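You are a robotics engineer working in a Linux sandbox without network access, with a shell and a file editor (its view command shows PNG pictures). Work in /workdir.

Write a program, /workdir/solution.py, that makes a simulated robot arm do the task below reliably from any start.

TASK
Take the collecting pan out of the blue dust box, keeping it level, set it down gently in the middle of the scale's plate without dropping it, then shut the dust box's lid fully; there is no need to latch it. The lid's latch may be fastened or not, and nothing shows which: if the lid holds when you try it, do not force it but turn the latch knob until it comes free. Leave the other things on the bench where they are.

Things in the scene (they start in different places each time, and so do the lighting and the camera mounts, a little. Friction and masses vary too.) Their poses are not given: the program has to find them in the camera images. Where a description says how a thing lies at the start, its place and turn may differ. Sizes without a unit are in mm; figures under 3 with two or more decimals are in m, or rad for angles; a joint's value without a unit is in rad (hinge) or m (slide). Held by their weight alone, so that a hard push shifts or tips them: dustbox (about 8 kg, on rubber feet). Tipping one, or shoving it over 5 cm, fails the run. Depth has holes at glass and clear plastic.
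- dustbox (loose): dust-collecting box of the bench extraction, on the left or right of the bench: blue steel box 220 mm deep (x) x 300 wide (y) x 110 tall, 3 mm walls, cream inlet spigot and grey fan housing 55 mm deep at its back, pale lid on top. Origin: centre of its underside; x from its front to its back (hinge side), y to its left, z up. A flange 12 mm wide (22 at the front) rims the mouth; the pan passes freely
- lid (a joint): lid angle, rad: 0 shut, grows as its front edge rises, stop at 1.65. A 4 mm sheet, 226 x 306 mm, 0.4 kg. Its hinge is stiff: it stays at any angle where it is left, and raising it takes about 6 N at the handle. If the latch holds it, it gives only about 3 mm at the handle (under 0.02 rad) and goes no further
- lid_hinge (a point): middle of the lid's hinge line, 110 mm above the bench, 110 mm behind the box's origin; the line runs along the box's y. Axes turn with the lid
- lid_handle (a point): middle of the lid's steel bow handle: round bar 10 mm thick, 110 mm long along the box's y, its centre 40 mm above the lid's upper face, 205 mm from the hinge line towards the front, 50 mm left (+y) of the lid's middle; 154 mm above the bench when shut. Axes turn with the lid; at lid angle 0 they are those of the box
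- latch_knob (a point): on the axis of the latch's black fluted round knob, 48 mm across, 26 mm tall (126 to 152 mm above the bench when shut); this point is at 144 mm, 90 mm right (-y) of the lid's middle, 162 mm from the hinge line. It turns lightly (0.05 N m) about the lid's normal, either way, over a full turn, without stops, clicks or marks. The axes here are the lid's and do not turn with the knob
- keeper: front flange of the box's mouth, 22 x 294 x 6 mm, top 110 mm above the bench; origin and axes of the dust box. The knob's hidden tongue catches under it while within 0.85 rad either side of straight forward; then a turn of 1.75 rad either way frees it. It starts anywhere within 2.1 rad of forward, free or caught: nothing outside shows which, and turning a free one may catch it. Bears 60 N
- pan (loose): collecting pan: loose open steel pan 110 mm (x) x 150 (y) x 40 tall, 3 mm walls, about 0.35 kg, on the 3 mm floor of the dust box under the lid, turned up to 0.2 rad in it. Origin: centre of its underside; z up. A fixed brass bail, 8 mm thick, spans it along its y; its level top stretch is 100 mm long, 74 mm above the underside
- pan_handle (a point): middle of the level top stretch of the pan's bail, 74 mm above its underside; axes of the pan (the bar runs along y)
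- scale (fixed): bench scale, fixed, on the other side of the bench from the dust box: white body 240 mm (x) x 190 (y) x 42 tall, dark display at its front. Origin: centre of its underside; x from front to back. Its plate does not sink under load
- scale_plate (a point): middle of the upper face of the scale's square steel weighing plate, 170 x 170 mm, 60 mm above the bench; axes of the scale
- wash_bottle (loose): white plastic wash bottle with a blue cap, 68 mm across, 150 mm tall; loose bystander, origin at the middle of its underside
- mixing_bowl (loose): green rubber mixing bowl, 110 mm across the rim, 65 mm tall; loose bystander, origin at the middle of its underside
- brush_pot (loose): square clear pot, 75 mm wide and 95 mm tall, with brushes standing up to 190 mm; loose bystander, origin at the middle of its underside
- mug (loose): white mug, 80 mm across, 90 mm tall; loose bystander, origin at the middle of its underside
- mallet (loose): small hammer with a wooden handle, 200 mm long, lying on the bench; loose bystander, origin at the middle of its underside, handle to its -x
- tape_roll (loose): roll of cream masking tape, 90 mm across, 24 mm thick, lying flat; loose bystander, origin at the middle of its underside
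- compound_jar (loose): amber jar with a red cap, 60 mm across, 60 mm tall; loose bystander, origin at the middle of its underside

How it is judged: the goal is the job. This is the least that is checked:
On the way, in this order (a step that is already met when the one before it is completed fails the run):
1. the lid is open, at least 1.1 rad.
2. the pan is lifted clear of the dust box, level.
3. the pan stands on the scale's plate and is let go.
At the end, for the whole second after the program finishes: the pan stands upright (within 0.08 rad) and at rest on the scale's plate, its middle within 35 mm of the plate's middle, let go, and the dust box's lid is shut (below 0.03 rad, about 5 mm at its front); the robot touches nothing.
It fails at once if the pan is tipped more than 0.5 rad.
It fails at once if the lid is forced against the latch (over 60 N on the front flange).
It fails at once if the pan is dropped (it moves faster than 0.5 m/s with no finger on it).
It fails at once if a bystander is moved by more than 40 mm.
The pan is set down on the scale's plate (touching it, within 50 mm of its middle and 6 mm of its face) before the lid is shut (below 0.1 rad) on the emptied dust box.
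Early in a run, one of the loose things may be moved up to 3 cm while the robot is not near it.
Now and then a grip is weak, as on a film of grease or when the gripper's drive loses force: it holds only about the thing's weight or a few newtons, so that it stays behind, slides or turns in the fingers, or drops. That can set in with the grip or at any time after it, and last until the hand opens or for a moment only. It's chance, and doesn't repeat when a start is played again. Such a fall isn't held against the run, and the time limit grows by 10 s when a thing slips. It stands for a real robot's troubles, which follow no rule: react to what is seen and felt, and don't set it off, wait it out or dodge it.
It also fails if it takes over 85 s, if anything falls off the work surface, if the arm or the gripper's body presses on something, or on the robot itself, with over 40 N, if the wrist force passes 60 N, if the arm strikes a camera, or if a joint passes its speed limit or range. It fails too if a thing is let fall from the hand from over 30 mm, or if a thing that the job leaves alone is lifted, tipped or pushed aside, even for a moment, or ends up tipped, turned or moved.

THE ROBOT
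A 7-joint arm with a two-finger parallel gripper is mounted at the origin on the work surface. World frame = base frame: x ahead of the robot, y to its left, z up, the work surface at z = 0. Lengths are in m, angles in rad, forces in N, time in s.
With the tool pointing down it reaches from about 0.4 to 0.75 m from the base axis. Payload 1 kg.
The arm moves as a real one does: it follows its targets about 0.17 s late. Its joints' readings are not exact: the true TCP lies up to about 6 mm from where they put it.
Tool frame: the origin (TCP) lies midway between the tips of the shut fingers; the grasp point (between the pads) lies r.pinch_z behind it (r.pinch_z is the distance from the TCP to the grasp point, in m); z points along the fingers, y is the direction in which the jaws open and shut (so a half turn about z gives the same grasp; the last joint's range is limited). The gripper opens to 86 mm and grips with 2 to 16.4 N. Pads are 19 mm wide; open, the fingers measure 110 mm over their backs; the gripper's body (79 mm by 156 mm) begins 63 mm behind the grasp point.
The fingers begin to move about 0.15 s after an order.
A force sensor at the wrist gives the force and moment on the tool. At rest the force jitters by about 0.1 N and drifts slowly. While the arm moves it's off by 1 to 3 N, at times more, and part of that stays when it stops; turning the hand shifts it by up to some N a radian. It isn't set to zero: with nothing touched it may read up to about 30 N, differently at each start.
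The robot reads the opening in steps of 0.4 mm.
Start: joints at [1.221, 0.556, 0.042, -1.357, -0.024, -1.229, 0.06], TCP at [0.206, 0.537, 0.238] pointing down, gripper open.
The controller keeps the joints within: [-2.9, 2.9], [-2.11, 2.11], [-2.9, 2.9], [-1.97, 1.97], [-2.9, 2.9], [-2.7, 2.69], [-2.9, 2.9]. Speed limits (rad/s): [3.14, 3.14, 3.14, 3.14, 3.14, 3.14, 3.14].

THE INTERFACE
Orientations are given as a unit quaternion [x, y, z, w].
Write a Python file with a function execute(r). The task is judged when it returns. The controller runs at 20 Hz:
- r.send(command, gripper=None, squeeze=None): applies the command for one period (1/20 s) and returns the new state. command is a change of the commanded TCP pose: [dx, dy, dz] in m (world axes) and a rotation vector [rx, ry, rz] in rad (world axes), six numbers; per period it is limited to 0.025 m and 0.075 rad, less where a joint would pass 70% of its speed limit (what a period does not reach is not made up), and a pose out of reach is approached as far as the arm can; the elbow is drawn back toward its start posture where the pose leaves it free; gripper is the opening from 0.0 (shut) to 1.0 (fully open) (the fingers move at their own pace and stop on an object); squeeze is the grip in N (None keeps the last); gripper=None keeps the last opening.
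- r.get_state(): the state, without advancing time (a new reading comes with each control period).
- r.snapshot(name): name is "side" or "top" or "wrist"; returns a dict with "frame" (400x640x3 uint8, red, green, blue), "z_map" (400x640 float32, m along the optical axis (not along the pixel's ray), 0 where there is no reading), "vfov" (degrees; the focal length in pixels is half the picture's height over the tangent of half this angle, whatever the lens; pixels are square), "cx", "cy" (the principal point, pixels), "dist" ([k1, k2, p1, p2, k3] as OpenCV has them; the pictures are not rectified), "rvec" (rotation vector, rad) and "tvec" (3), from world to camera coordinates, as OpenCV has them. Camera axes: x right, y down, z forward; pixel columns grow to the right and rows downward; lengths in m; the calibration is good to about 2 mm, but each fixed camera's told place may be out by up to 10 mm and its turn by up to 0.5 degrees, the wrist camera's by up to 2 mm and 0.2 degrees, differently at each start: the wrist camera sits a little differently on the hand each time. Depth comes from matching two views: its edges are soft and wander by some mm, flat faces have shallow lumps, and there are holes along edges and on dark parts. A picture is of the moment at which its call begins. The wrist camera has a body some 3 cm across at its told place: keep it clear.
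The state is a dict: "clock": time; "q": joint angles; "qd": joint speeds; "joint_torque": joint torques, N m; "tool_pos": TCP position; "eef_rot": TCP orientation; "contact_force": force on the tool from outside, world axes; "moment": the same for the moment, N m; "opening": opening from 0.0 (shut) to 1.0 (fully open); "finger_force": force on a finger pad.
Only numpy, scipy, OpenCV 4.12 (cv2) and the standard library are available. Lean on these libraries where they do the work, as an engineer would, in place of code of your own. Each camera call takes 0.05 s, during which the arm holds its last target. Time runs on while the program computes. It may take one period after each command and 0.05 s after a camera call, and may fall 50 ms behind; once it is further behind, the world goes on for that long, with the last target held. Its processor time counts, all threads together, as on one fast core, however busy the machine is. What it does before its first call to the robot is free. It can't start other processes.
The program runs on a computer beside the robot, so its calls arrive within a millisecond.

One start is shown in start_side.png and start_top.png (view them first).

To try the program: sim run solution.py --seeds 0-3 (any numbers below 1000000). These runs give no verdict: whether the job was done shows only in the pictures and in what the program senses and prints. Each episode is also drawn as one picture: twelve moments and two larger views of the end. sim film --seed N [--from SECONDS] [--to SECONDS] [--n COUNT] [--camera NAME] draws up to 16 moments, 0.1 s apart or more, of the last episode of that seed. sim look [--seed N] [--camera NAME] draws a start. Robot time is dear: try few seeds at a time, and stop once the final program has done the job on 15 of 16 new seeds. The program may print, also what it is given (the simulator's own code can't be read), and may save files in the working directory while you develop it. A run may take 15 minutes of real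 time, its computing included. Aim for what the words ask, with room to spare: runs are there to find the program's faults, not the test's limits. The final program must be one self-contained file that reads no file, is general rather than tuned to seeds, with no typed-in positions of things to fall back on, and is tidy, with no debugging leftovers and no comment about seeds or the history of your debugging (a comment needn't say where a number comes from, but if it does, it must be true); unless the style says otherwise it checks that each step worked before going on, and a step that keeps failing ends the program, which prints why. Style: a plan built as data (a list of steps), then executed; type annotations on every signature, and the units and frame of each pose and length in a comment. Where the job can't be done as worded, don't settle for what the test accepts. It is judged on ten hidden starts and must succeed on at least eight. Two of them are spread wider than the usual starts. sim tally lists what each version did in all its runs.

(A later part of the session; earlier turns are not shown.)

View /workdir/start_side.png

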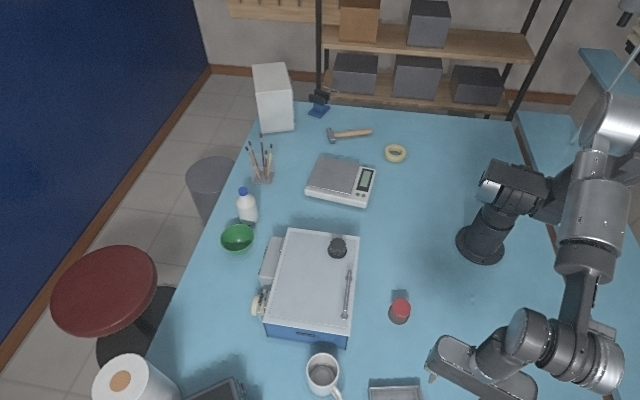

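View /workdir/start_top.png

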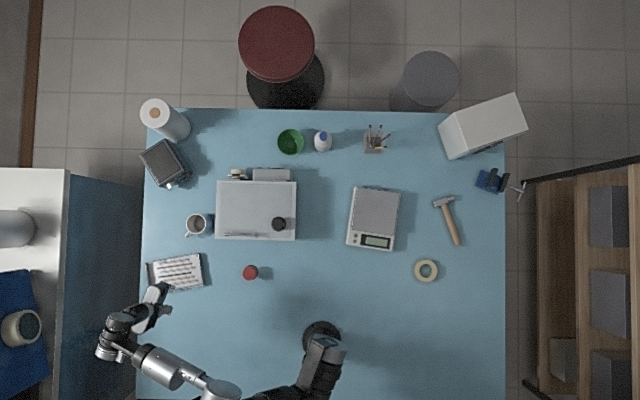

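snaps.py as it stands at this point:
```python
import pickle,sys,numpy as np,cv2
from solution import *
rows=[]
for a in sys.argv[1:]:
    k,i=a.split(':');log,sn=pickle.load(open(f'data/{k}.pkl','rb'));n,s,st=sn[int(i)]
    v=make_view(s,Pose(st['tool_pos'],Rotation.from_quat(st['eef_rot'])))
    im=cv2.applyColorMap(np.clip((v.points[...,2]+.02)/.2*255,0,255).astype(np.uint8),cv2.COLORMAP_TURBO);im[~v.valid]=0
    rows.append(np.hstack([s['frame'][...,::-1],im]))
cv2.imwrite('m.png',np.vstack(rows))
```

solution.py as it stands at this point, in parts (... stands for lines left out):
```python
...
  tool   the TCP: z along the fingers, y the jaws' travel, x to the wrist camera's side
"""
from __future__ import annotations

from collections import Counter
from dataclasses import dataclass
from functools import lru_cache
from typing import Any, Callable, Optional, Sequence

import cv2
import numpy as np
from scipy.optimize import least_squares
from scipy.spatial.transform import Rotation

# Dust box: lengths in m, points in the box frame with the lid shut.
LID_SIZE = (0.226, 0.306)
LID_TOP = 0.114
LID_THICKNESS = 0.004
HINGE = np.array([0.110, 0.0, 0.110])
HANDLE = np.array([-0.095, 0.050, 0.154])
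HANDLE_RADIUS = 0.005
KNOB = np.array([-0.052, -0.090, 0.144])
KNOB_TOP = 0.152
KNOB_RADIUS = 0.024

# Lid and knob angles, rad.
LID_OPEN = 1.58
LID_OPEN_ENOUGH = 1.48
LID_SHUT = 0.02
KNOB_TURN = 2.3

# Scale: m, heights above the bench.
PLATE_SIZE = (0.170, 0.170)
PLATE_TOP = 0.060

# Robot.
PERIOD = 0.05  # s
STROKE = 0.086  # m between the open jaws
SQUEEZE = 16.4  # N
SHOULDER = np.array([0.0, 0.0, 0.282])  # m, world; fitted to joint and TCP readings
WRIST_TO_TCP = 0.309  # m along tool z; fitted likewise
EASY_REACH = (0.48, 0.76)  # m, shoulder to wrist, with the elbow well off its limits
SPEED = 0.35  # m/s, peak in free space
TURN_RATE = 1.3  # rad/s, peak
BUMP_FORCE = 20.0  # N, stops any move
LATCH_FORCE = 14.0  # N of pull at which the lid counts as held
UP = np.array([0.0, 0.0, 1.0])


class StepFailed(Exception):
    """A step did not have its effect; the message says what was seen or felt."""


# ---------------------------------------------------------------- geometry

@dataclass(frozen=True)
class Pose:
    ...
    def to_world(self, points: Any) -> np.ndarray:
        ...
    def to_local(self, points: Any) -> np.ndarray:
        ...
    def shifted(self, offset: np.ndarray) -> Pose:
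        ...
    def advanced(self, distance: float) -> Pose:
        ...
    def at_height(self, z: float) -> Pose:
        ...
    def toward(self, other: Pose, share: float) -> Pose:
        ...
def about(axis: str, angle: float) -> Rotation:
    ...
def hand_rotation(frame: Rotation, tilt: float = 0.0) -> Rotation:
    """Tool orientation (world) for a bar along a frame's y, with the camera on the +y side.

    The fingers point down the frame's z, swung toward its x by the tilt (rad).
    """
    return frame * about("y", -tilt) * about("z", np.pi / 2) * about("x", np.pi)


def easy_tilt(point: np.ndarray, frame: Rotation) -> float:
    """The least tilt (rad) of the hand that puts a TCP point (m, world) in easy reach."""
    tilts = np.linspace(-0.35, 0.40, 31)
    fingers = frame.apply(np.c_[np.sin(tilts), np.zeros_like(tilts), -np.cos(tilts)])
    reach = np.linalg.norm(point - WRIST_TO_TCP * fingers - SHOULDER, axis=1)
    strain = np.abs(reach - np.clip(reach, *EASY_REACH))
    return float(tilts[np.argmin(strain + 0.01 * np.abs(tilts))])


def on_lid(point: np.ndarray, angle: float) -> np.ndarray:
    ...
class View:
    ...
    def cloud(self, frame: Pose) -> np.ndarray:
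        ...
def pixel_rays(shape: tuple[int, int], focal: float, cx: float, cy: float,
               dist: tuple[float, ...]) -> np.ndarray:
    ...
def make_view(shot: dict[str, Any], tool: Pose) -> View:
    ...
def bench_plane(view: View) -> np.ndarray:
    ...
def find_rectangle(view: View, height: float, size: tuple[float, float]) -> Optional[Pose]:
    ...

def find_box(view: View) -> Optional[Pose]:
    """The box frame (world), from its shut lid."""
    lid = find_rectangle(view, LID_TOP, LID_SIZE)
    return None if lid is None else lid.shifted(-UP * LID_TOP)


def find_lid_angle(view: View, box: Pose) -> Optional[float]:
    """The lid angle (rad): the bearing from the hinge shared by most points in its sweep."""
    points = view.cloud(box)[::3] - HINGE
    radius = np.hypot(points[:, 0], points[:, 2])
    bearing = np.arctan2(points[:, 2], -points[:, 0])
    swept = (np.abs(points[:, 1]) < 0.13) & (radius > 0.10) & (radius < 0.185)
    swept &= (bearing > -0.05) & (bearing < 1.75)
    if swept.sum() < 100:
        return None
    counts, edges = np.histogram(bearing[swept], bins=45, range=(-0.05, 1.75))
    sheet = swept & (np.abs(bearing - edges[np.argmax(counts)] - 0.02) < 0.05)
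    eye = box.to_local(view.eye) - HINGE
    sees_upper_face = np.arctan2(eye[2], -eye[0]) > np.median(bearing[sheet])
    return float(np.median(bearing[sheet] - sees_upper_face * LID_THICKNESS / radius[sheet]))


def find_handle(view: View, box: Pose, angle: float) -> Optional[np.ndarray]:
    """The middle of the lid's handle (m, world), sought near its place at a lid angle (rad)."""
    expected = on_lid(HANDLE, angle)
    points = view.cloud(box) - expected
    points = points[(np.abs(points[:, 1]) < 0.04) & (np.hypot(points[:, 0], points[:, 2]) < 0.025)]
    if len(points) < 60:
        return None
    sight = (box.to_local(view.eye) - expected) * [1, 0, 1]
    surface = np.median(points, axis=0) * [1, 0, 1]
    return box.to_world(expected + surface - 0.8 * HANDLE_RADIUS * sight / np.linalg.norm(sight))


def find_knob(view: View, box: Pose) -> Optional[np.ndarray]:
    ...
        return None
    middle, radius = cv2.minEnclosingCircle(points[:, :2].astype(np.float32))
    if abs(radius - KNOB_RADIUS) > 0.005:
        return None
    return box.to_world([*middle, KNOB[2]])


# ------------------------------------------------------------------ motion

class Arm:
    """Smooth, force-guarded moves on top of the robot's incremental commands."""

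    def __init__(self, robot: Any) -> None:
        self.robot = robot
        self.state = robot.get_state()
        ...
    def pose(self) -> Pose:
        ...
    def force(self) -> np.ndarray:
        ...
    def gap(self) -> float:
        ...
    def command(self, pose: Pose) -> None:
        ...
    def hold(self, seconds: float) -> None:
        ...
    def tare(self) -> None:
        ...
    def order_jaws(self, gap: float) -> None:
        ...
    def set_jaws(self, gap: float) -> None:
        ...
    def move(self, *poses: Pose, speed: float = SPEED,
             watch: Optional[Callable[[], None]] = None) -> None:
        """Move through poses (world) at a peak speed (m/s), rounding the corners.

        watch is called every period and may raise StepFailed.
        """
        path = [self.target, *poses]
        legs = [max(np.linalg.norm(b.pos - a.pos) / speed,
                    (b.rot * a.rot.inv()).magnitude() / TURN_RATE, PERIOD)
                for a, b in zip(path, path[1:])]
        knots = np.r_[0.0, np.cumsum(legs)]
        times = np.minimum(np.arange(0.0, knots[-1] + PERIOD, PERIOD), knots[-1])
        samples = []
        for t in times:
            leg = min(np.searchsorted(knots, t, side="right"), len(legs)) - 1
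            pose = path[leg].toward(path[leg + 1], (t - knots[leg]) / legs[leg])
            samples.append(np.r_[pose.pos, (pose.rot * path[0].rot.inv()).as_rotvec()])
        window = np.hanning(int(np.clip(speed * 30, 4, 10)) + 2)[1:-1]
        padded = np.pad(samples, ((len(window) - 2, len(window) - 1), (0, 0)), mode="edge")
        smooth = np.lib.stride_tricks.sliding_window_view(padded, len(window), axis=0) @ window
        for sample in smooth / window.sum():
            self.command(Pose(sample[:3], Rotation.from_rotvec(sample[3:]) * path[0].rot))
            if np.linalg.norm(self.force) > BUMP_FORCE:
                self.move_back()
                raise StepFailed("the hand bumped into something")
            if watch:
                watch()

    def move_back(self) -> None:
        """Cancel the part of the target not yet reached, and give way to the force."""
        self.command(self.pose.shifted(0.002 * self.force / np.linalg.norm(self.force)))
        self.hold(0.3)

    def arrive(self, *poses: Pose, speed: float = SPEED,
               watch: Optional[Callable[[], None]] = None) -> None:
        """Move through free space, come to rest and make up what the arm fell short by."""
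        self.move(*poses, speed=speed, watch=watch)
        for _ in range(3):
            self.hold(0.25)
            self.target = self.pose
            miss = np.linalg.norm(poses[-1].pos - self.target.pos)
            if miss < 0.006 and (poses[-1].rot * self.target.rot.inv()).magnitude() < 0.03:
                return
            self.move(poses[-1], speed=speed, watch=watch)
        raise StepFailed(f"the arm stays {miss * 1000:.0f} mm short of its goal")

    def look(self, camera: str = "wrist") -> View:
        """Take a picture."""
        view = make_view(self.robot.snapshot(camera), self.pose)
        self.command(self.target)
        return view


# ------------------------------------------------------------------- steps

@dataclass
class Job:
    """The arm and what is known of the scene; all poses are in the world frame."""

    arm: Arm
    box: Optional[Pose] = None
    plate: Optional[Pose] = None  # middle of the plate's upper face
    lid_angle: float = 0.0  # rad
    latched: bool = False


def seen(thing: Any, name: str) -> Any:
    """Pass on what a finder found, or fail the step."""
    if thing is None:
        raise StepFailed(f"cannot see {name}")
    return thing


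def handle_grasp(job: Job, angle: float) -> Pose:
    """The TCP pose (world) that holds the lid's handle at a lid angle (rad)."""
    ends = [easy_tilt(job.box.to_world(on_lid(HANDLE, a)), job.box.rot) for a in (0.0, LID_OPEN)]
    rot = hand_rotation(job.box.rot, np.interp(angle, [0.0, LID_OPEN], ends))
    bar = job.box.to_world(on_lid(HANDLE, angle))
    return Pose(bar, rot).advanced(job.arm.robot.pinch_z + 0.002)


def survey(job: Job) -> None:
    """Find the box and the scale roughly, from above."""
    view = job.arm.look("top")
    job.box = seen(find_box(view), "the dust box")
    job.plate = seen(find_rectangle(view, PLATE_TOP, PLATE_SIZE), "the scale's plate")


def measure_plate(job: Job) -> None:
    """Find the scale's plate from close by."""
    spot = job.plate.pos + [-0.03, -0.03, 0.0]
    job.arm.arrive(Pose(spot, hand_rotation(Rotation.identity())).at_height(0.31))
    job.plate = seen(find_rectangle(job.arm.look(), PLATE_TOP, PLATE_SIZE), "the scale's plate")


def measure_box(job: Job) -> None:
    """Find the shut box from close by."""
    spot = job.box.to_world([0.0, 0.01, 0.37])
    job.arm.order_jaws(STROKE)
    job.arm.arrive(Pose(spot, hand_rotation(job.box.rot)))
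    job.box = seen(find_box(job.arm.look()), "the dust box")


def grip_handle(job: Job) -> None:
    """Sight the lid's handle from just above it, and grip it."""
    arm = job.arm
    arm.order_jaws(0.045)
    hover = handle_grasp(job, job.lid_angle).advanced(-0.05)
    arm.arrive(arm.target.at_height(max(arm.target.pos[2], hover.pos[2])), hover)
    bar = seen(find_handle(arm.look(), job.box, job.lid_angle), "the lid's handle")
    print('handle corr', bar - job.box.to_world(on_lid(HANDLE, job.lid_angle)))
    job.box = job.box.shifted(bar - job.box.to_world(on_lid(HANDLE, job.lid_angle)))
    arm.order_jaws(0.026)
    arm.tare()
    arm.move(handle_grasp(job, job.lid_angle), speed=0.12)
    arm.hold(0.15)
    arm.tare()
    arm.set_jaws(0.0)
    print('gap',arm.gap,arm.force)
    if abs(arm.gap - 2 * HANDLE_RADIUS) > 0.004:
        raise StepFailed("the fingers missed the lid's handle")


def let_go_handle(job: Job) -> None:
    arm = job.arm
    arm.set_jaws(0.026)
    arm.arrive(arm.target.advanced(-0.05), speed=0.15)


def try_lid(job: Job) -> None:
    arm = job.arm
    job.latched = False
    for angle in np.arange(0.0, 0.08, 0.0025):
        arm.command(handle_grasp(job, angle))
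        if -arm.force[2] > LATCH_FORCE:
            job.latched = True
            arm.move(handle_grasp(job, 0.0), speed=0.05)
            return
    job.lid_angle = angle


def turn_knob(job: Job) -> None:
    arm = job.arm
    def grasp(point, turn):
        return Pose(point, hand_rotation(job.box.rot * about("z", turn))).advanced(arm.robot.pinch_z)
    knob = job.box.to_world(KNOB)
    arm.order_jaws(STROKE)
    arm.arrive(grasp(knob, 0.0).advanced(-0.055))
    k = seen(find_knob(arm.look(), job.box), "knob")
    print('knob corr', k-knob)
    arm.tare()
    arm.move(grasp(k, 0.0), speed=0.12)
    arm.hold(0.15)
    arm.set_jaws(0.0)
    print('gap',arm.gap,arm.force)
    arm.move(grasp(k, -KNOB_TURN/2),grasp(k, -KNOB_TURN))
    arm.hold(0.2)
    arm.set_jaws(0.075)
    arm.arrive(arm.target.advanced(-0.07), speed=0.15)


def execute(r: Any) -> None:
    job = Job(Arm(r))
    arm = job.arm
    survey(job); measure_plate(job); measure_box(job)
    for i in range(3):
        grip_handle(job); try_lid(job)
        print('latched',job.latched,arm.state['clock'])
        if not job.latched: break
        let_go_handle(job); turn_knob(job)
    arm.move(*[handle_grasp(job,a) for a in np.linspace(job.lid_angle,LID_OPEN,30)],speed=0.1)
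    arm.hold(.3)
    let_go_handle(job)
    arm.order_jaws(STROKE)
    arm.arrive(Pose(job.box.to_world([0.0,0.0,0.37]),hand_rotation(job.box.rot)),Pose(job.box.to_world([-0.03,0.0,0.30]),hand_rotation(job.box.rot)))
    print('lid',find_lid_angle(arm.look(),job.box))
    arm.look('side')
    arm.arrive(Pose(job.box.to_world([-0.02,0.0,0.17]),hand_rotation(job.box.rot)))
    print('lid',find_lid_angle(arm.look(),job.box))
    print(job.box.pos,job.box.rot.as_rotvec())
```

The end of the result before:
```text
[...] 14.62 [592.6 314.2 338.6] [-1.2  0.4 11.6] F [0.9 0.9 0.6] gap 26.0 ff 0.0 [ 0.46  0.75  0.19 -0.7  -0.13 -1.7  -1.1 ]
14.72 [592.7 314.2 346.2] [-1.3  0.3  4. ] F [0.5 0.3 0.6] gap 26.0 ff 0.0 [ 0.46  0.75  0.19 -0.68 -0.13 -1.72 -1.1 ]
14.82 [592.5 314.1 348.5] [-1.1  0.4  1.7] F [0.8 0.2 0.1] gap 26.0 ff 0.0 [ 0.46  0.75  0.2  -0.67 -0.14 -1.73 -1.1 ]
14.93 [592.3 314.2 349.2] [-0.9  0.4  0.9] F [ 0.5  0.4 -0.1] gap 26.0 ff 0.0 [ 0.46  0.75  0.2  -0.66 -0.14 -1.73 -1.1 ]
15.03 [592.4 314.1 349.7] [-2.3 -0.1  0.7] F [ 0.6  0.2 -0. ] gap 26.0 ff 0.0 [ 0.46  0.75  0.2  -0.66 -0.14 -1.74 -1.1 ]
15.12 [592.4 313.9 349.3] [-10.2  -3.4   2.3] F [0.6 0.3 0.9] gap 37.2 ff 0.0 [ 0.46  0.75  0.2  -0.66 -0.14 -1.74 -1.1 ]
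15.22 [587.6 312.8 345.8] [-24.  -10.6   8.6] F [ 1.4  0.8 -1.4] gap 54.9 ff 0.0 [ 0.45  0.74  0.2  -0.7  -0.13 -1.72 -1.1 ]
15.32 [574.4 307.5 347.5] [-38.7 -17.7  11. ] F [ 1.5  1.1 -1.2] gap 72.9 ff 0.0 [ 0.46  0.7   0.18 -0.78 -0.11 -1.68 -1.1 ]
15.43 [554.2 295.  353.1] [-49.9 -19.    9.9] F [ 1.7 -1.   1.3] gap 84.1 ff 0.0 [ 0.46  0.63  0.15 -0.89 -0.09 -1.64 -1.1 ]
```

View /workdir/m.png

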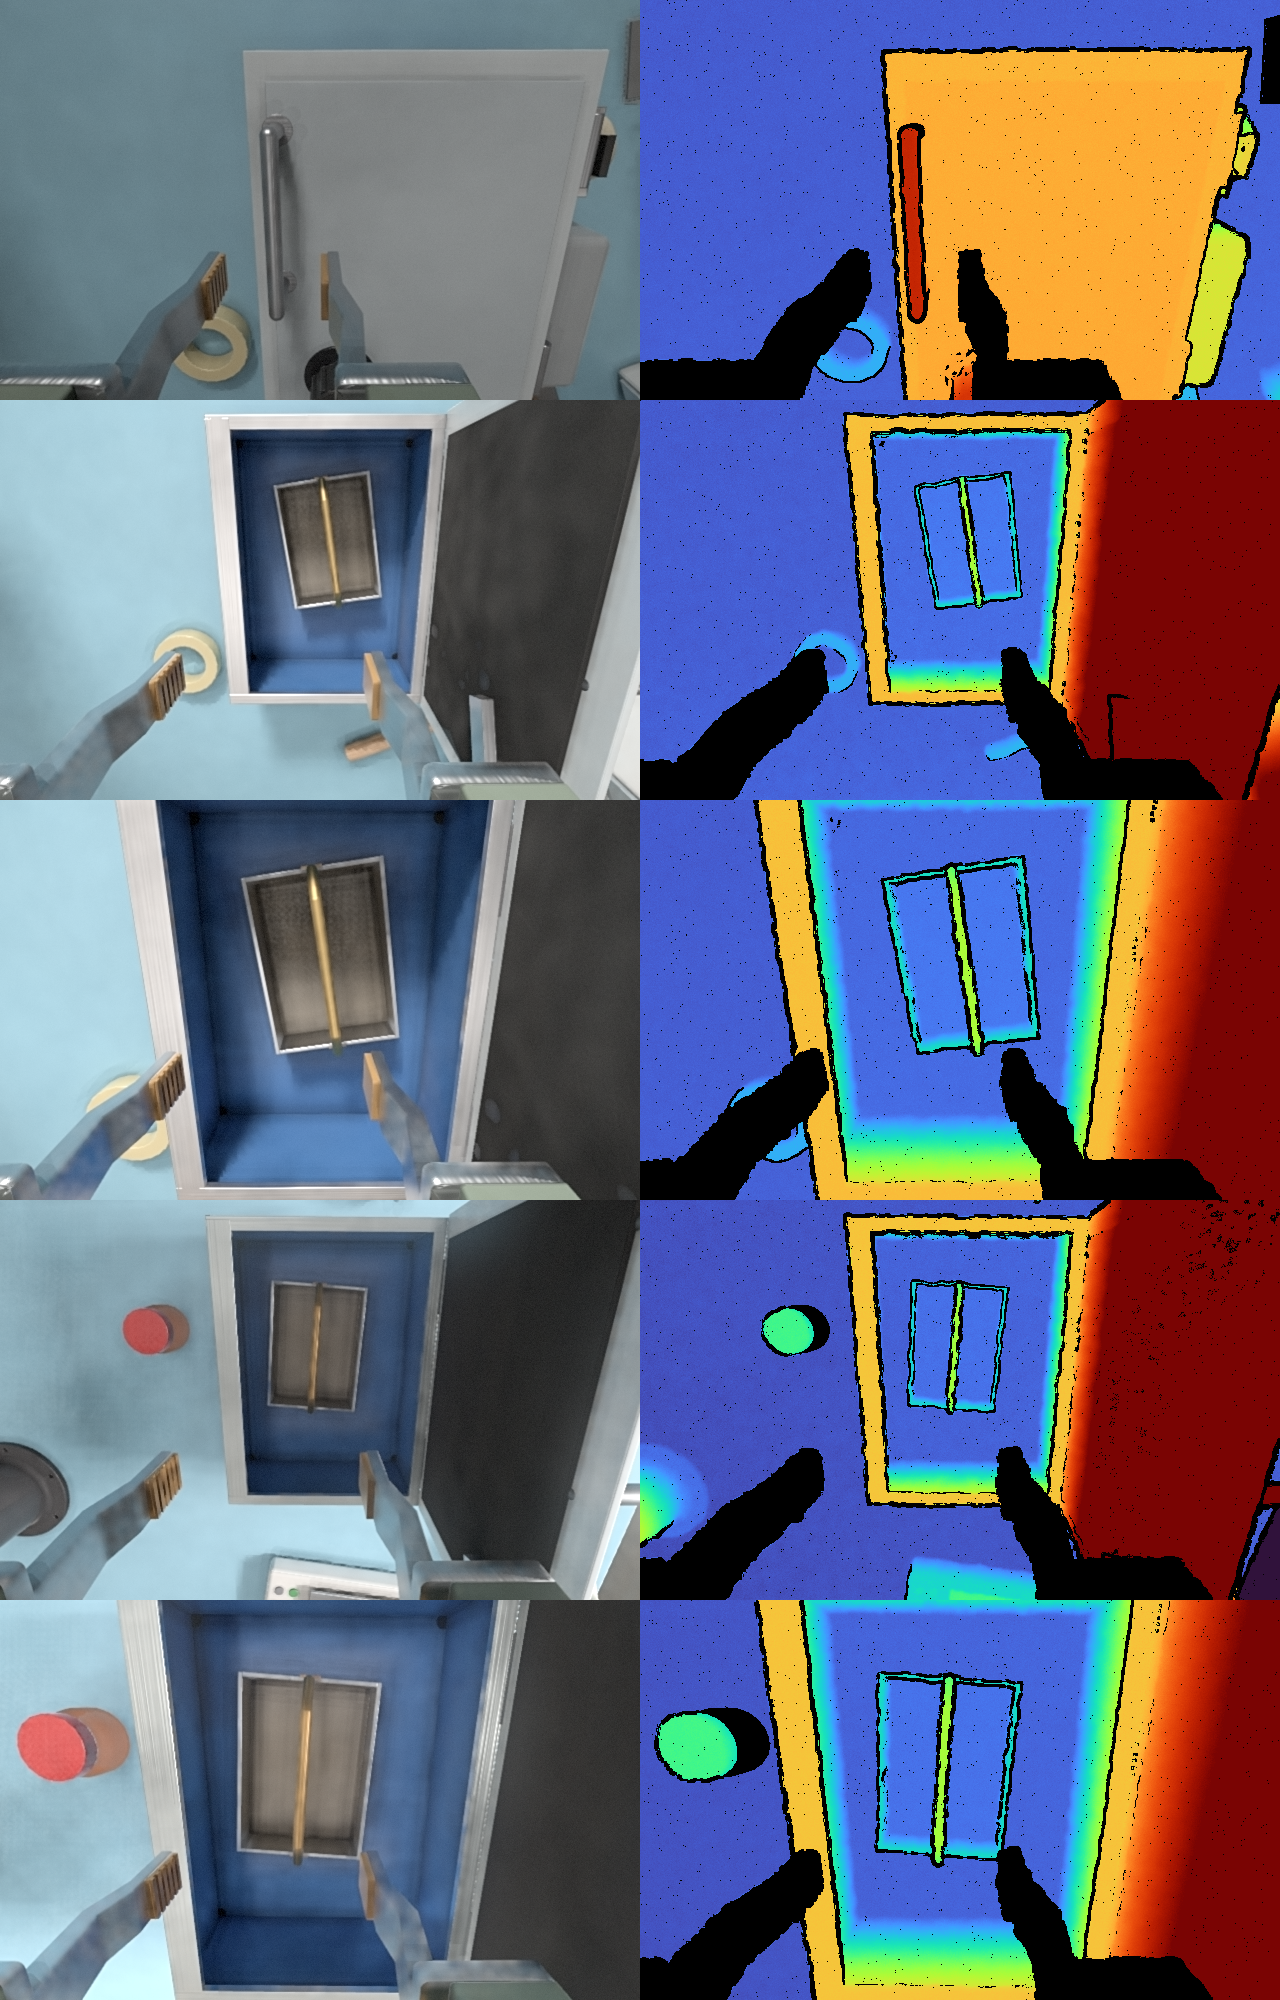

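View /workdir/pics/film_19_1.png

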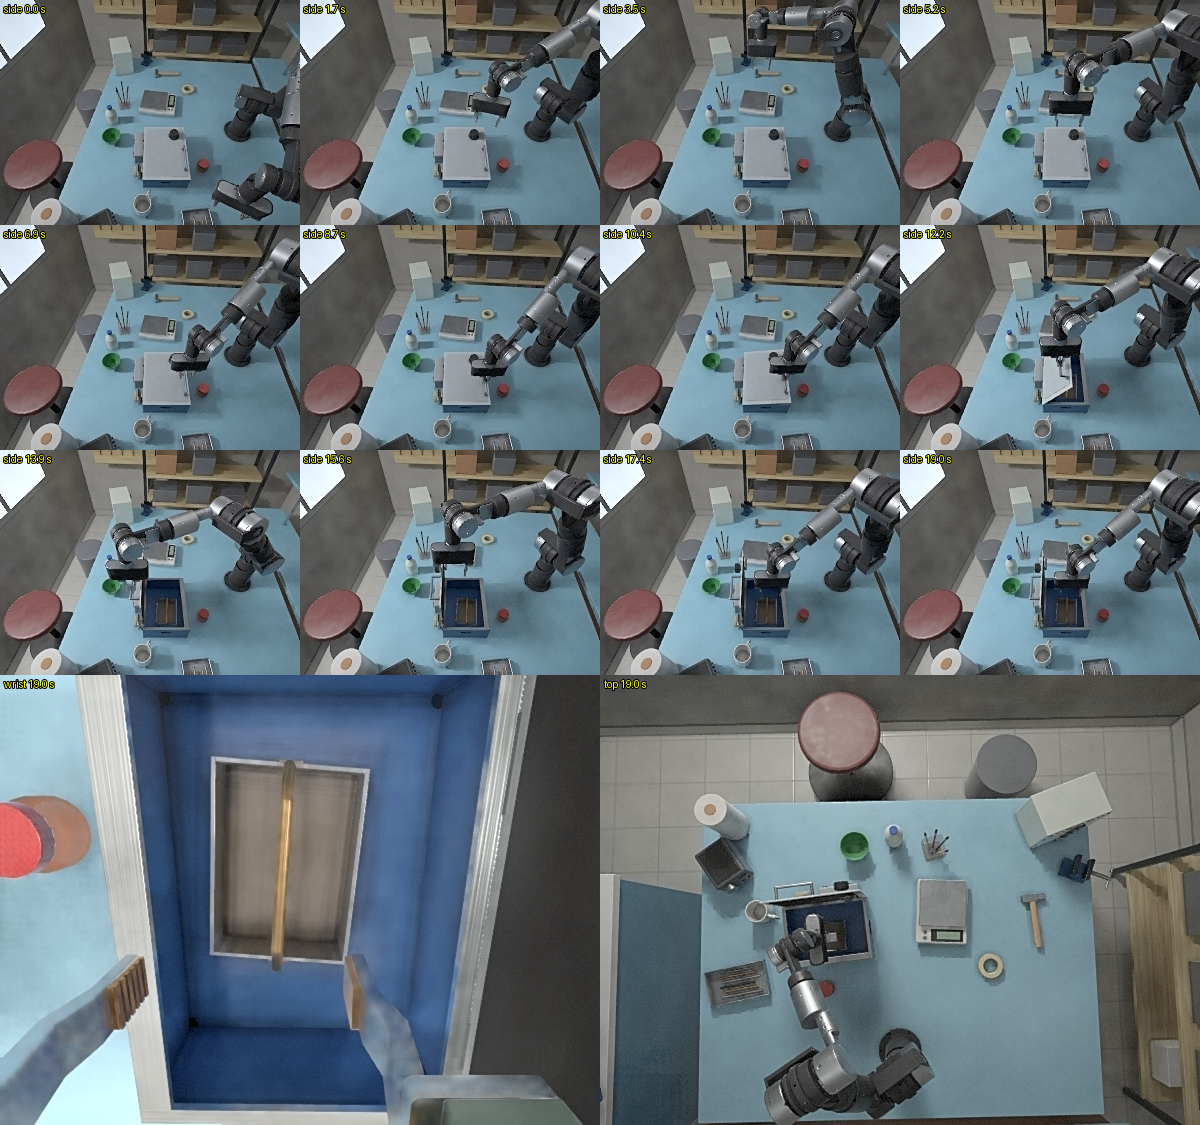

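```bash
cd /workdir; python3 - <<'E'
s=open('solution.py').read()
s=s[:s.index('# ------------------------------------------------------------------- steps')]
def rep(a,b):
    global s
    assert a in s,a
    s=s.replace(a,b)
rep("from scipy.optimize import least_squares\n","")
rep("LID_THICKNESS = 0.004\n","")
rep("LID_OPEN = 1.58","LID_OPEN = 1.60")
rep("# Scale: m,","""# Pan: m.
BAIL_HEIGHT = 0.074  # the bail's axis above the underside
BAIL_LENGTH = 0.100
BAIL_RADIUS = 0.004
PAN_FLOOR = -0.071  # z of its inner floor, pan frame
CARRY_HEIGHT = 0.215  # of the bail above the bench: the underside clears the box by 30 mm

# Scale: m,""")
rep("""LATCH_FORCE = 14.0  # N of pull at which the lid counts as held
""","""LID_FORCE = 15.0  # N along the handle's arc at which the lid counts as held
TOUCH_FORCE = 6.0  # N gained when the pan has come to stand
GRIP_DEPTH = 0.002  # m by which a bar is taken deeper than the grasp point
NARROW_GAP = 0.026  # m between the jaws: frees a bar, yet fits between handle and lid
""")
a=s.index('def find_lid_angle');b=s.index('def find_handle')
s=s[:a]+'''def find_lid_angle(view: View, box: Pose) -> Optional[float]:
    """The lid angle (rad): the slope of the sheet that most points around the hinge lie on."""
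    points = view.cloud(box)[::5] - HINGE
    radius = np.hypot(points[:, 0], points[:, 2])
    bearing = np.arctan2(points[:, 2], -points[:, 0])
    swept = (np.abs(points[:, 1] - 0.03) < 0.07) & (radius > 0.06) & (radius < 0.18)
    swept &= (bearing > -0.1) & (bearing < 1.8)
    if swept.sum() < 100:
        return None
    counts, edges = np.histogram(bearing[swept], bins=38, range=(-0.1, 1.8))
    rough = edges[np.argmax(counts)] + 0.025
    sheet = about("y", -rough).apply(points[swept])
    sheet = sheet[np.abs(sheet[:, 2]) < 0.012]
    dx, dz = cv2.fitLine(sheet[:, ::2].astype(np.float32), cv2.DIST_HUBER, 0.001, 1e-4, 1e-4)[:2, 0]
    return float(rough - np.arctan(dz / dx))


'''+s[b:]
rep('''# ------------------------------------------------------------------ motion
''','''def fit_pan_floor(points: np.ndarray) -> Optional[tuple[np.ndarray, float]]:
    """The pan's floor among points (m) given in a rough pan frame.

    Returns its upward unit normal and its distance (m) below that frame's origin.
    """
    def on_floor(turn: Rotation, band: float) -> np.ndarray:
        """Which points lie within a band (m) of the floor if the pan hangs turned so."""
        x, y, z = turn.inv().apply(points).T
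        return (np.abs(x) < 0.042) & (np.abs(y) < 0.06) & (np.abs(z - PAN_FLOOR) < band)

    points = points[np.linalg.norm(points, axis=1) < 0.12]
    if len(points) < 200:
        return None
    points = points[::len(points) // 3000 + 1]
    swings = [about("y", angle) for angle in sorted(np.linspace(-0.7, 0.7, 15), key=abs)]
    floor = points[on_floor(max(swings, key=lambda turn: on_floor(turn, 0.005).sum()), 0.018)]
    for band in (0.006, 0.003, 0.003):
        if len(floor) < 60:
            return None
        middle = floor.mean(axis=0)
        normal = np.linalg.svd(floor - middle, full_matrices=False)[2][2]
        normal *= np.sign(normal[2])
        floor = floor[np.abs((floor - middle) @ normal) < band]
    return normal, float(-middle @ normal)


def fit_pan(view: View, ridge: np.ndarray) -> Optional[Pose]:
    """The pan frame (world), if the ridge's points (m, world) are a bail over a pan's floor."""
    stretch = ridge
    for band in (0.008, 0.005, 0.004):
        line = cv2.fitLine(stretch.astype(np.float32), cv2.DIST_L1, 0, 1e-4, 1e-4).ravel()
        along, anchor = line[:3].astype(float), line[3:].astype(float)
        stretch = ridge[np.linalg.norm(np.cross(ridge - anchor, along), axis=1) < band]
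        if len(stretch) < 40:
            return None
    ends = np.percentile((stretch - anchor) @ along, [1, 99])
    if abs(ends[1] - ends[0] - BAIL_LENGTH) > 0.03:
        return None
    middle = anchor + along * ends.mean()
    sight = np.cross(along, np.cross(view.eye - middle, along))
    middle -= 0.8 * BAIL_RADIUS * sight / np.linalg.norm(sight)
    along *= np.sign(along @ [0.5, 1.0, 0.0])  # the way round that the last joint can follow
    rough = Pose(middle, Rotation.align_vectors([along, UP], np.eye(3)[1:], [np.inf, 1])[0])
    floor = fit_pan_floor(view.cloud(rough))
    if floor is None or abs(floor[1] + PAN_FLOOR) > 0.01:
        return None
    up = rough.rot.apply(floor[0])
    return Pose(middle, Rotation.align_vectors([along, up], np.eye(3)[1:], [1, np.inf])[0])


def find_pan(view: View) -> Optional[Pose]:
    """The pan frame (world). Its bail shows as a thin yellowish ridge high above its floor."""
    height = np.where(view.valid, view.points[..., 2], -1.0).astype(np.float32)
    height = np.where(view.valid, height, cv2.dilate(height, np.ones((7, 7))))
    width = int(0.03 * view.focal / (view.eye[2] - 0.1)) | 1  # pixels
    relief = cv2.morphologyEx(height, cv2.MORPH_TOPHAT, np.ones((width, width)))
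    yellowish = view.colours[..., 0] > 1.12 * view.colours[..., 2]
    mask = view.valid & yellowish & (relief > 0.05) & (relief < 0.2)
    joined = cv2.morphologyEx(mask.astype(np.uint8), cv2.MORPH_CLOSE, np.ones((9, 9)))
    _, labels, stats, _ = cv2.connectedComponentsWithStats(joined)
    for label in 1 + np.argsort(-stats[1:, cv2.CC_STAT_AREA])[:5]:
        ridge = view.points[(labels == label) & mask]
        pan = fit_pan(view, ridge) if len(ridge) >= 60 else None
        if pan is not None:
            return pan
    return None


# ------------------------------------------------------------------ motion
''')
rep('''def easy_tilt(''','''def lean(frame: Rotation) -> float:
    """The angle (rad) between a frame's z and the vertical."""
    return float(np.arccos(np.clip(frame.apply(UP)[2], -1.0, 1.0)))


def levelled(frame: Rotation) -> Rotation:
    """The upright orientation whose y has the same heading as a frame's."""
    x, y, _ = frame.apply([0.0, 1.0, 0.0])
    return about("z", np.arctan2(-x, y))


def easy_tilt(''')
rep('''                self.move_back()
''','''                self.relax()
''')
a=s.index('    def move_back');b=s.index('    def arrive')
s=s[:a]+'''    def relax(self) -> None:
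        """Stop, and take the load off by making the present pose the target."""
        for _ in range(2):
            self.command(self.pose)
            self.hold(0.15)

    def grip(self, width: float, name: str) -> None:
        """Shut the jaws on something of a known width (m)."""
        self.hold(0.15)
        self.tare()
        self.set_jaws(0.0)
        self.check_grip(width, name)

    def check_grip(self, width: float, name: str) -> None:
        """Fail unless the jaws stand at the width (m) of what they should be holding."""
        if abs(self.gap - width) > 0.004:
            raise StepFailed(f"{name} is not between the fingers (gap {self.gap * 1000:.0f} mm)")

    def yielded(self, give: np.ndarray, stiff: np.ndarray) -> np.ndarray:
        """An offset (m, world) moved on one period's worth with the force on the tool.

        The force along the stiff direction (unit vector, world) is left out.
        """
        across = self.force - stiff * (self.force @ stiff)
        excess = max(1.0 - 1.5 / max(np.linalg.norm(across), 1e-6), 0.0)
        return np.clip(give + 6e-5 * excess * across, -0.012, 0.012)

'''+s[b:]
s+='''# ------------------------------------------------------------------- steps

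@dataclass
class Job:
    """The arm and what is known of the scene; all poses are in the world frame."""

    arm: Arm
    box: Optional[Pose] = None
    plate: Optional[Pose] = None  # middle of the plate's upper face
    pan: Optional[Pose] = None  # where the pan last stood, or where to look for it
    pan_tilt: float = 0.0  # rad, of the hand on the bail
    lid_angle: float = 0.0  # rad
    latched: bool = False


def seen(thing: Optional[Found], name: str) -> Found:
    """Pass on what a finder found, or fail the step."""
    if thing is None:
        raise StepFailed(f"cannot see {name}")
    return thing


def travel(job: Job, goal: Pose) -> None:
    """Go to a TCP pose (world) over the top of the lid and the things on the bench."""
    start = job.arm.target
    clear = max(0.22, HINGE[2] + 0.05 + LID_SIZE[0] * np.sin(job.lid_angle))  # m, world z
    if np.linalg.norm((goal.pos - start.pos)[:2]) < 0.01:
        job.arm.arrive(goal)
    else:
        job.arm.arrive(*(end.at_height(max(end.pos[2], clear)) for end in (start, goal)), goal)


def survey(job: Job) -> None:
    """Find the box and the scale roughly, from the top camera."""
    view = job.arm.look("top")
    job.box = seen(find_box(view), "the dust box")
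    job.plate = seen(find_rectangle(view, PLATE_TOP, PLATE_SIZE), "the scale's plate")


def measure_plate(job: Job) -> None:
    """Find the scale's plate from close by."""
    spot = job.plate.pos + [-0.02, -0.02, 0.25]
    job.arm.arrive(Pose(spot, hand_rotation(Rotation.identity())))
    job.plate = seen(find_rectangle(job.arm.look(), PLATE_TOP, PLATE_SIZE), "the scale's plate")


def measure_lid(job: Job) -> None:
    """From above the box, find the lid's angle and, if it is shut, the box's pose."""
    job.arm.order_jaws(STROKE)
    travel(job, Pose(job.box.to_world([-0.02, 0.01, 0.385]), hand_rotation(job.box.rot)))
    view = job.arm.look()
    box = find_box(view)
    job.lid_angle = seen(find_lid_angle(view, box or job.box), "the lid")
    print('lid', job.lid_angle, box and box.pos, job.arm.state['clock'])  # DEV
    if box is not None and job.lid_angle < LID_SHUT:
        job.box = box


def handle_grasp(job: Job, angle: float) -> Pose:
    """The TCP pose (world) that holds the lid's handle at a lid angle (rad)."""
    ends = [easy_tilt(job.box.to_world(on_lid(HANDLE, a)), job.box.rot) for a in (0.0, LID_OPEN)]
    rot = hand_rotation(job.box.rot, np.interp(angle, [0.0, LID_OPEN], ends))
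    bar = job.box.to_world(on_lid(HANDLE, angle))
    return Pose(bar, rot).advanced(job.arm.robot.pinch_z + GRIP_DEPTH)


def grip_handle(job: Job) -> None:
    """Sight the lid's handle from just above it, and grip it."""
    arm = job.arm
    arm.order_jaws(0.045)
    travel(job, handle_grasp(job, job.lid_angle).advanced(-0.055))
    bar = seen(find_handle(arm.look(), job.box, job.lid_angle), "the lid's handle")
    print('handle corr', bar - job.box.to_world(on_lid(HANDLE, job.lid_angle)))  # DEV
    job.box = job.box.shifted(bar - job.box.to_world(on_lid(HANDLE, job.lid_angle)))
    arm.order_jaws(NARROW_GAP)
    arm.tare()
    grasp = handle_grasp(job, job.lid_angle)
    arm.move(grasp.advanced(-0.035), grasp, speed=0.1)
    arm.grip(2 * HANDLE_RADIUS, "the lid's handle")
    print('grip', arm.gap, arm.force)  # DEV


def let_go(job: Job) -> None:
    """Open the jaws off whatever they are on, and back away along the fingers."""
    arm = job.arm
    arm.set_jaws(STROKE if arm.gap > 0.035 else NARROW_GAP)
    arm.tare()
    arm.move(arm.target.advanced(-0.055), speed=0.15)


def swing_lid(job: Job, goal: float) -> bool:
    """Carry the handle along its arc toward a lid angle (rad), creeping while near shut.

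    Returns False if the lid resisted, which ends the swing.
    """
    arm, start, give = job.arm, job.lid_angle, np.zeros(3)
    sense = np.sign(goal - start)
    while sense * (goal - job.lid_angle) > 0:
        from_ends = min(abs(job.lid_angle - start), abs(goal - job.lid_angle))
        rate = min(np.interp(job.lid_angle, [0.05, 0.15, 0.3], [0.06, 0.15, 0.5]),
                   0.1 + 2.5 * from_ends)  # rad/s
        job.lid_angle += sense * rate * PERIOD
        lever = on_lid(HANDLE, job.lid_angle) - HINGE
        ahead = job.box.rot.apply(np.cross([0.0, sense, 0.0], lever))
        ahead /= np.linalg.norm(ahead)
        give = arm.yielded(give, ahead)
        arm.command(handle_grasp(job, job.lid_angle).shifted(give))
        if -arm.force @ ahead > LID_FORCE or np.linalg.norm(arm.force) > 1.5 * BUMP_FORCE:
            print('resist', job.lid_angle, arm.force, give)  # DEV
            arm.relax()
            return False
        arm.check_grip(2 * HANDLE_RADIUS, "the lid's handle")
    arm.hold(0.15)
    arm.relax()
    return True


def raise_lid(job: Job) -> None:
    """Try the lid gently, and swing it open unless the latch holds it."""
    if not swing_lid(job, LID_OPEN) and job.lid_angle < 0.2:
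        job.latched = True
        raise StepFailed("the latch holds the lid")
    let_go(job)


def turn_knob(job: Job) -> None:
    """Turn the latch knob far enough to free a tongue caught at any angle."""
    arm = job.arm
    rot = hand_rotation(job.box.rot)
    arm.order_jaws(STROKE)
    travel(job, Pose(job.box.to_world(KNOB + [0.0, -0.01, 0.06]), rot))
    knob = seen(find_knob(arm.look(), job.box), "the latch knob")
    print('knob corr', knob - job.box.to_world(KNOB))  # DEV
    grasp = Pose(knob, rot).advanced(arm.robot.pinch_z - 0.002)
    arm.tare()
    arm.move(grasp.advanced(-0.04), grasp, speed=0.1)
    arm.grip(2 * KNOB_RADIUS, "the latch knob")
    give = np.zeros(3)
    for share in (1 - np.cos(np.linspace(0.0, np.pi, 64))) / 2:
        give = arm.yielded(give, UP)
        arm.command(Pose(grasp.pos + give, about("z", -KNOB_TURN * share) * rot))
        if np.linalg.norm(arm.force) > BUMP_FORCE:
            arm.relax()
            raise StepFailed("the latch knob jams")
    arm.hold(0.2)
    arm.check_grip(2 * KNOB_RADIUS, "the latch knob")
    job.latched = False
    let_go(job)


def check_lid_open(job: Job) -> None:
    """See that the lid stands far enough open for the hand to pass it."""
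    measure_lid(job)
    if job.lid_angle < LID_OPEN_ENOUGH:
        raise StepFailed(f"the lid is open only {job.lid_angle:.2f} rad")
    job.pan = Pose(job.box.to_world(UP * BAIL_HEIGHT), job.box.rot)


def bail_grasp(job: Job, pan: Pose) -> Pose:
    """The TCP pose (world) that holds the pan at a pose (world)."""
    grasp = Pose(pan.pos, hand_rotation(pan.rot, job.pan_tilt))
    return grasp.advanced(job.arm.robot.pinch_z + GRIP_DEPTH)


def in_box(job: Job, point: np.ndarray) -> bool:
    """Whether a point (m, world) is within the box's outline, seen from above."""
    return bool(np.all(np.abs(job.box.to_local(point)[:2]) < np.divide(LID_SIZE, 2)))


def locate_pan(job: Job) -> None:
    """Look down from high above where the pan should be, and find it."""
    job.arm.order_jaws(STROKE)
    spot = job.pan.pos + job.box.rot.apply([-0.02, 0.01, 0.0])
    travel(job, Pose(spot, hand_rotation(job.box.rot)).at_height(0.385))
    job.pan = seen(find_pan(job.arm.look()), "the pan")
    print('pan', job.box.to_local(job.pan.pos), (job.box.rot.inv()*job.pan.rot).as_rotvec())  # DEV


def grip_pan(job: Job) -> None:
    """Sight the bail from just above it, and grip its middle."""
    arm = job.arm
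    # The nearer the pan stands to the open lid, the more the hand leans away from it.
    setback = job.box.to_local(job.pan.pos)[0] if in_box(job, job.pan.pos) else 0.0
    job.pan_tilt = float(np.clip(10.0 * setback, 0.0, 0.2))
    arm.order_jaws(0.05)
    hover = bail_grasp(job, job.pan).advanced(-0.09)
    travel(job, hover.shifted(job.pan.rot.apply([-0.01, -0.01, 0.0])))
    job.pan = seen(find_pan(arm.look()), "the pan")
    print('pan', job.box.to_local(job.pan.pos), (job.box.rot.inv()*job.pan.rot).as_rotvec())  # DEV
    grasp = bail_grasp(job, job.pan)
    arm.order_jaws(0.035)
    arm.tare()
    arm.move(grasp.advanced(-0.04), grasp, speed=0.1)
    arm.grip(2 * BAIL_RADIUS, "the pan's bail")
    print('grip', arm.gap, arm.force, arm.state['clock'])  # DEV


def move_pan(job: Job, *poses: Pose, speed: float) -> None:
    """Move the held pan through poses (world) at a peak speed (m/s), feeling for its loss."""
    job.arm.move(*(bail_grasp(job, pose) for pose in poses), speed=speed,
                 watch=lambda: job.arm.check_grip(2 * BAIL_RADIUS, "the pan's bail"))


def held_pan(job: Job) -> Pose:
    """The pan's pose (world) if it sits in the hand as it was gripped."""
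    bail = job.arm.pose.advanced(-job.arm.robot.pinch_z - GRIP_DEPTH)
    return Pose(bail.pos, bail.rot * hand_rotation(Rotation.identity(), job.pan_tilt).inv())


def check_pan_held(job: Job) -> None:
    """See that the pan has neither slid nor turned in the fingers."""
    job.arm.hold(0.2)
    pan = held_pan(job)
    normal, drop = seen(fit_pan_floor(job.arm.look().cloud(pan)), "the pan in the hand")
    slid, turned = drop + PAN_FLOOR, np.arccos(normal[2])
    print('held', slid, turned, job.arm.force, job.arm.state['finger_force'])  # DEV
    if slid > 0.006 or turned > 0.12:
        raise StepFailed(f"the pan slid {slid * 1000:.0f} mm and turned {turned:.2f} rad")


def lift_pan(job: Job) -> None:
    """Lift the pan straight up to carrying height, level, checking the hold on the way."""
    level = Pose(job.pan.pos, levelled(job.pan.rot))
    move_pan(job, job.pan.shifted(UP * 0.02), speed=0.06)
    check_pan_held(job)
    if in_box(job, level.pos):
        level = level.shifted(job.box.rot.apply([-job.box.to_local(level.pos)[0], 0.0, 0.0]))
    top = max(CARRY_HEIGHT, job.pan.pos[2] + 0.04)
    move_pan(job, level.at_height(job.pan.pos[2] + 0.035), level.at_height(top), speed=0.15)
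    check_pan_held(job)


def carry_pan(job: Job) -> None:
    """Carry the pan sideways past the open lid, to just above the middle of the plate."""
    start = held_pan(job)
    goal = job.plate.shifted(UP * (BAIL_HEIGHT + 0.02))
    here, there = job.box.to_local(start.pos), job.box.to_local(goal.pos)
    past_lid = Pose(job.box.to_world([min(here[0], there[0]), there[1], here[2]]), goal.rot)
    move_pan(job, past_lid, goal.at_height(start.pos[2]), goal, speed=0.2)


def lower_pan(job: Job, rest: Pose) -> None:
    """Lower the pan slowly until it is felt to stand, near a pose (world), and let it go."""
    arm = job.arm
    arm.hold(0.3)
    arm.tare()
    lowest = bail_grasp(job, rest).pos[2] - 0.02  # m, world
    while arm.force[2] < TOUCH_FORCE:
        if arm.target.pos[2] < lowest:
            break
        arm.command(arm.target.shifted(-UP * 0.015 * PERIOD))
        arm.check_grip(2 * BAIL_RADIUS, "the pan's bail")
    print('down', held_pan(job).pos - rest.pos, arm.force)  # DEV
    arm.relax()
    let_go(job)


def set_pan_down(job: Job) -> None:
    """Stand the pan on the middle of the plate."""
    job.pan = job.plate.shifted(UP * BAIL_HEIGHT)
    lower_pan(job, job.pan)


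def give_up_pan(job: Job) -> None:
    """Stand a pan still held back where it stood; else note where it was lost."""
    arm = job.arm
    arm.relax()
    if abs(arm.gap - 2 * BAIL_RADIUS) < 0.004:
        above = job.pan.shifted(UP * 0.02)
        move_pan(job, above.at_height(max(held_pan(job).pos[2], above.pos[2])), above, speed=0.2)
        lower_pan(job, job.pan)
    else:
        job.pan = held_pan(job)
        let_go(job)


def check_pan_placed(job: Job) -> None:
    """See that the pan stands upright in the middle of the plate."""
    job.arm.order_jaws(STROKE)
    job.arm.arrive(bail_grasp(job, job.pan).advanced(-0.11))
    job.pan = seen(find_pan(job.arm.look()), "the pan")
    offset = job.plate.to_local(job.pan.to_world(-UP * BAIL_HEIGHT))
    print('placed', offset, lean(job.pan.rot))  # DEV
    if np.linalg.norm(offset) > 0.015 or lean(job.pan.rot) > 0.05:
        raise StepFailed(f"the pan is {np.linalg.norm(offset) * 1000:.0f} mm off the plate's "
                         f"middle and leans {lean(job.pan.rot):.2f} rad")


def lower_lid(job: Job) -> None:
    """Swing the lid down until it is felt to rest on the box."""
    swing_lid(job, -0.08)
    let_go(job)


def check_lid_shut(job: Job) -> None:
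    """See that the lid lies flat; this also leaves the hand clear of everything."""
    measure_lid(job)
    if job.lid_angle > LID_SHUT:
        raise StepFailed(f"the lid is still open {job.lid_angle:.3f} rad")


# -------------------------------------------------------------------- plan

@dataclass(frozen=True)
class Step:
    """One entry of the plan. Its action raises StepFailed if it did not work."""

    name: str
    action: Callable[[Job], None]
    retry_from: Optional[str] = None  # the step to go back to; by default this one
    recover: Optional[Callable[[Job], None]] = None  # makes the hand safe before going back
    needed: Callable[[Job], bool] = lambda job: True
    tries: int = 4


PLAN = [
    Step("survey the bench", survey),
    Step("measure the plate", measure_plate),
    Step("measure the box", measure_lid),
    Step("turn the latch knob", turn_knob, "measure the box", let_go, lambda job: job.latched),
    Step("grip the handle to open", grip_handle, "measure the box", let_go),
    Step("raise the lid", raise_lid, "measure the box", let_go, tries=6),
    Step("check the lid is open", check_lid_open, "measure the box"),
    Step("locate the pan", locate_pan),
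    Step("grip the pan", grip_pan, "locate the pan", let_go),
    Step("lift the pan", lift_pan, "locate the pan", give_up_pan),
    Step("carry the pan", carry_pan, "locate the pan", give_up_pan),
    Step("set the pan down", set_pan_down, "locate the pan", give_up_pan),
    Step("check the pan is placed", check_pan_placed, "locate the pan"),
    Step("measure the lid", measure_lid),
    Step("grip the handle to shut", grip_handle, "measure the lid", let_go),
    Step("lower the lid", lower_lid, "measure the lid", let_go),
    Step("check the lid is shut", check_lid_shut, "measure the lid"),
]


def run(plan: Sequence[Step], job: Job) -> None:
    """Carry out the steps in order, going back after a failure until its tries are used up."""
    names = [step.name for step in plan]
    failures: Counter[str] = Counter()
    index = 0
    while index < len(plan):
        step = plan[index]
        try:
            if step.needed(job):
                step.action(job)
            index += 1
        except StepFailed as reason:
            print(f"{job.arm.state['clock']:.1f} s, {step.name}: {reason}")
            failures[step.name] += 1
            try:
                if step.recover:
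                    step.recover(job)
            except StepFailed as trouble:
                print(f"While recovering: {trouble}")
            if failures[step.name] >= step.tries:
                print(f"Stopping: '{step.name}' failed {step.tries} times, last because {reason}.")
                return
            index = names.index(step.retry_from or step.name)
    print(f"Done at {job.arm.state['clock']:.1f} s: the pan is on the scale and the lid is shut.")


def execute(r: Any) -> None:
    """Do the job with the robot r."""
    run(PLAN, Job(Arm(r)))
'''
rep("Optional, Sequence","Optional, Sequence, TypeVar")
rep('''UP = np.array([0.0, 0.0, 1.0])
''','''UP = np.array([0.0, 0.0, 1.0])

Found = TypeVar("Found")
''')
open('solution.py','w').write(s)
E
cat > off.py <<'E'
import pickle,sys,time
from solution import *
np.set_printoptions(precision=4,suppress=True)
for k,box in (('62495',Pose(np.array([0.4763,-0.2923,0.0023]),about('z',-.127))),('18093',Pose(np.array([0.4442,0.2485,0.001]),about('z',.1077)))):
    log,sn=pickle.load(open(f'data/{k}.pkl','rb'))
    for i in (2,-3,-1):
        n,s,st=sn[i];t=time.time();v=make_view(s,Pose(st['tool_pos'],Rotation.from_quat(st['eef_rot'])));t1=time.time()
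        p=find_pan(v);t2=time.time();print(k,i,find_lid_angle(v,box),p and (box.to_local(p.pos),(box.rot.inv()*p.rot).as_rotvec()),t1-t,t2-t1)
E
python3 off.py
```

```text
62495 2 -0.0015867382287979015 None 0.16005277633666992 0.228118896484375
62495 -3 1.5837100341916084 (array([0.0067, 0.0271, 0.0768]), array([-0.0054, -0.002 ,  0.1534])) 0.14192533493041992 0.08105111122131348
62495 -1 1.5863807179033755 (array([0.0067, 0.0272, 0.0769]), array([-0.005 , -0.0035,  0.1501])) 0.009183406829833984 0.0772099494934082
18093 2 -0.004321918264031409 None 0.057762861251831055 0.006098747253417969
18093 -3 1.5573976948857307 (array([-0.0113,  0.0192,  0.0758]), array([-0.0004, -0.0024, -0.0843])) 0.009975194931030273 0.03665328025817871
18093 -1 1.5469747684895991 (array([-0.0113,  0.0201,  0.0767]), array([ 0.0024, -0.0036, -0.0753])) 0.009957075119018555 0.08683133125305176
```

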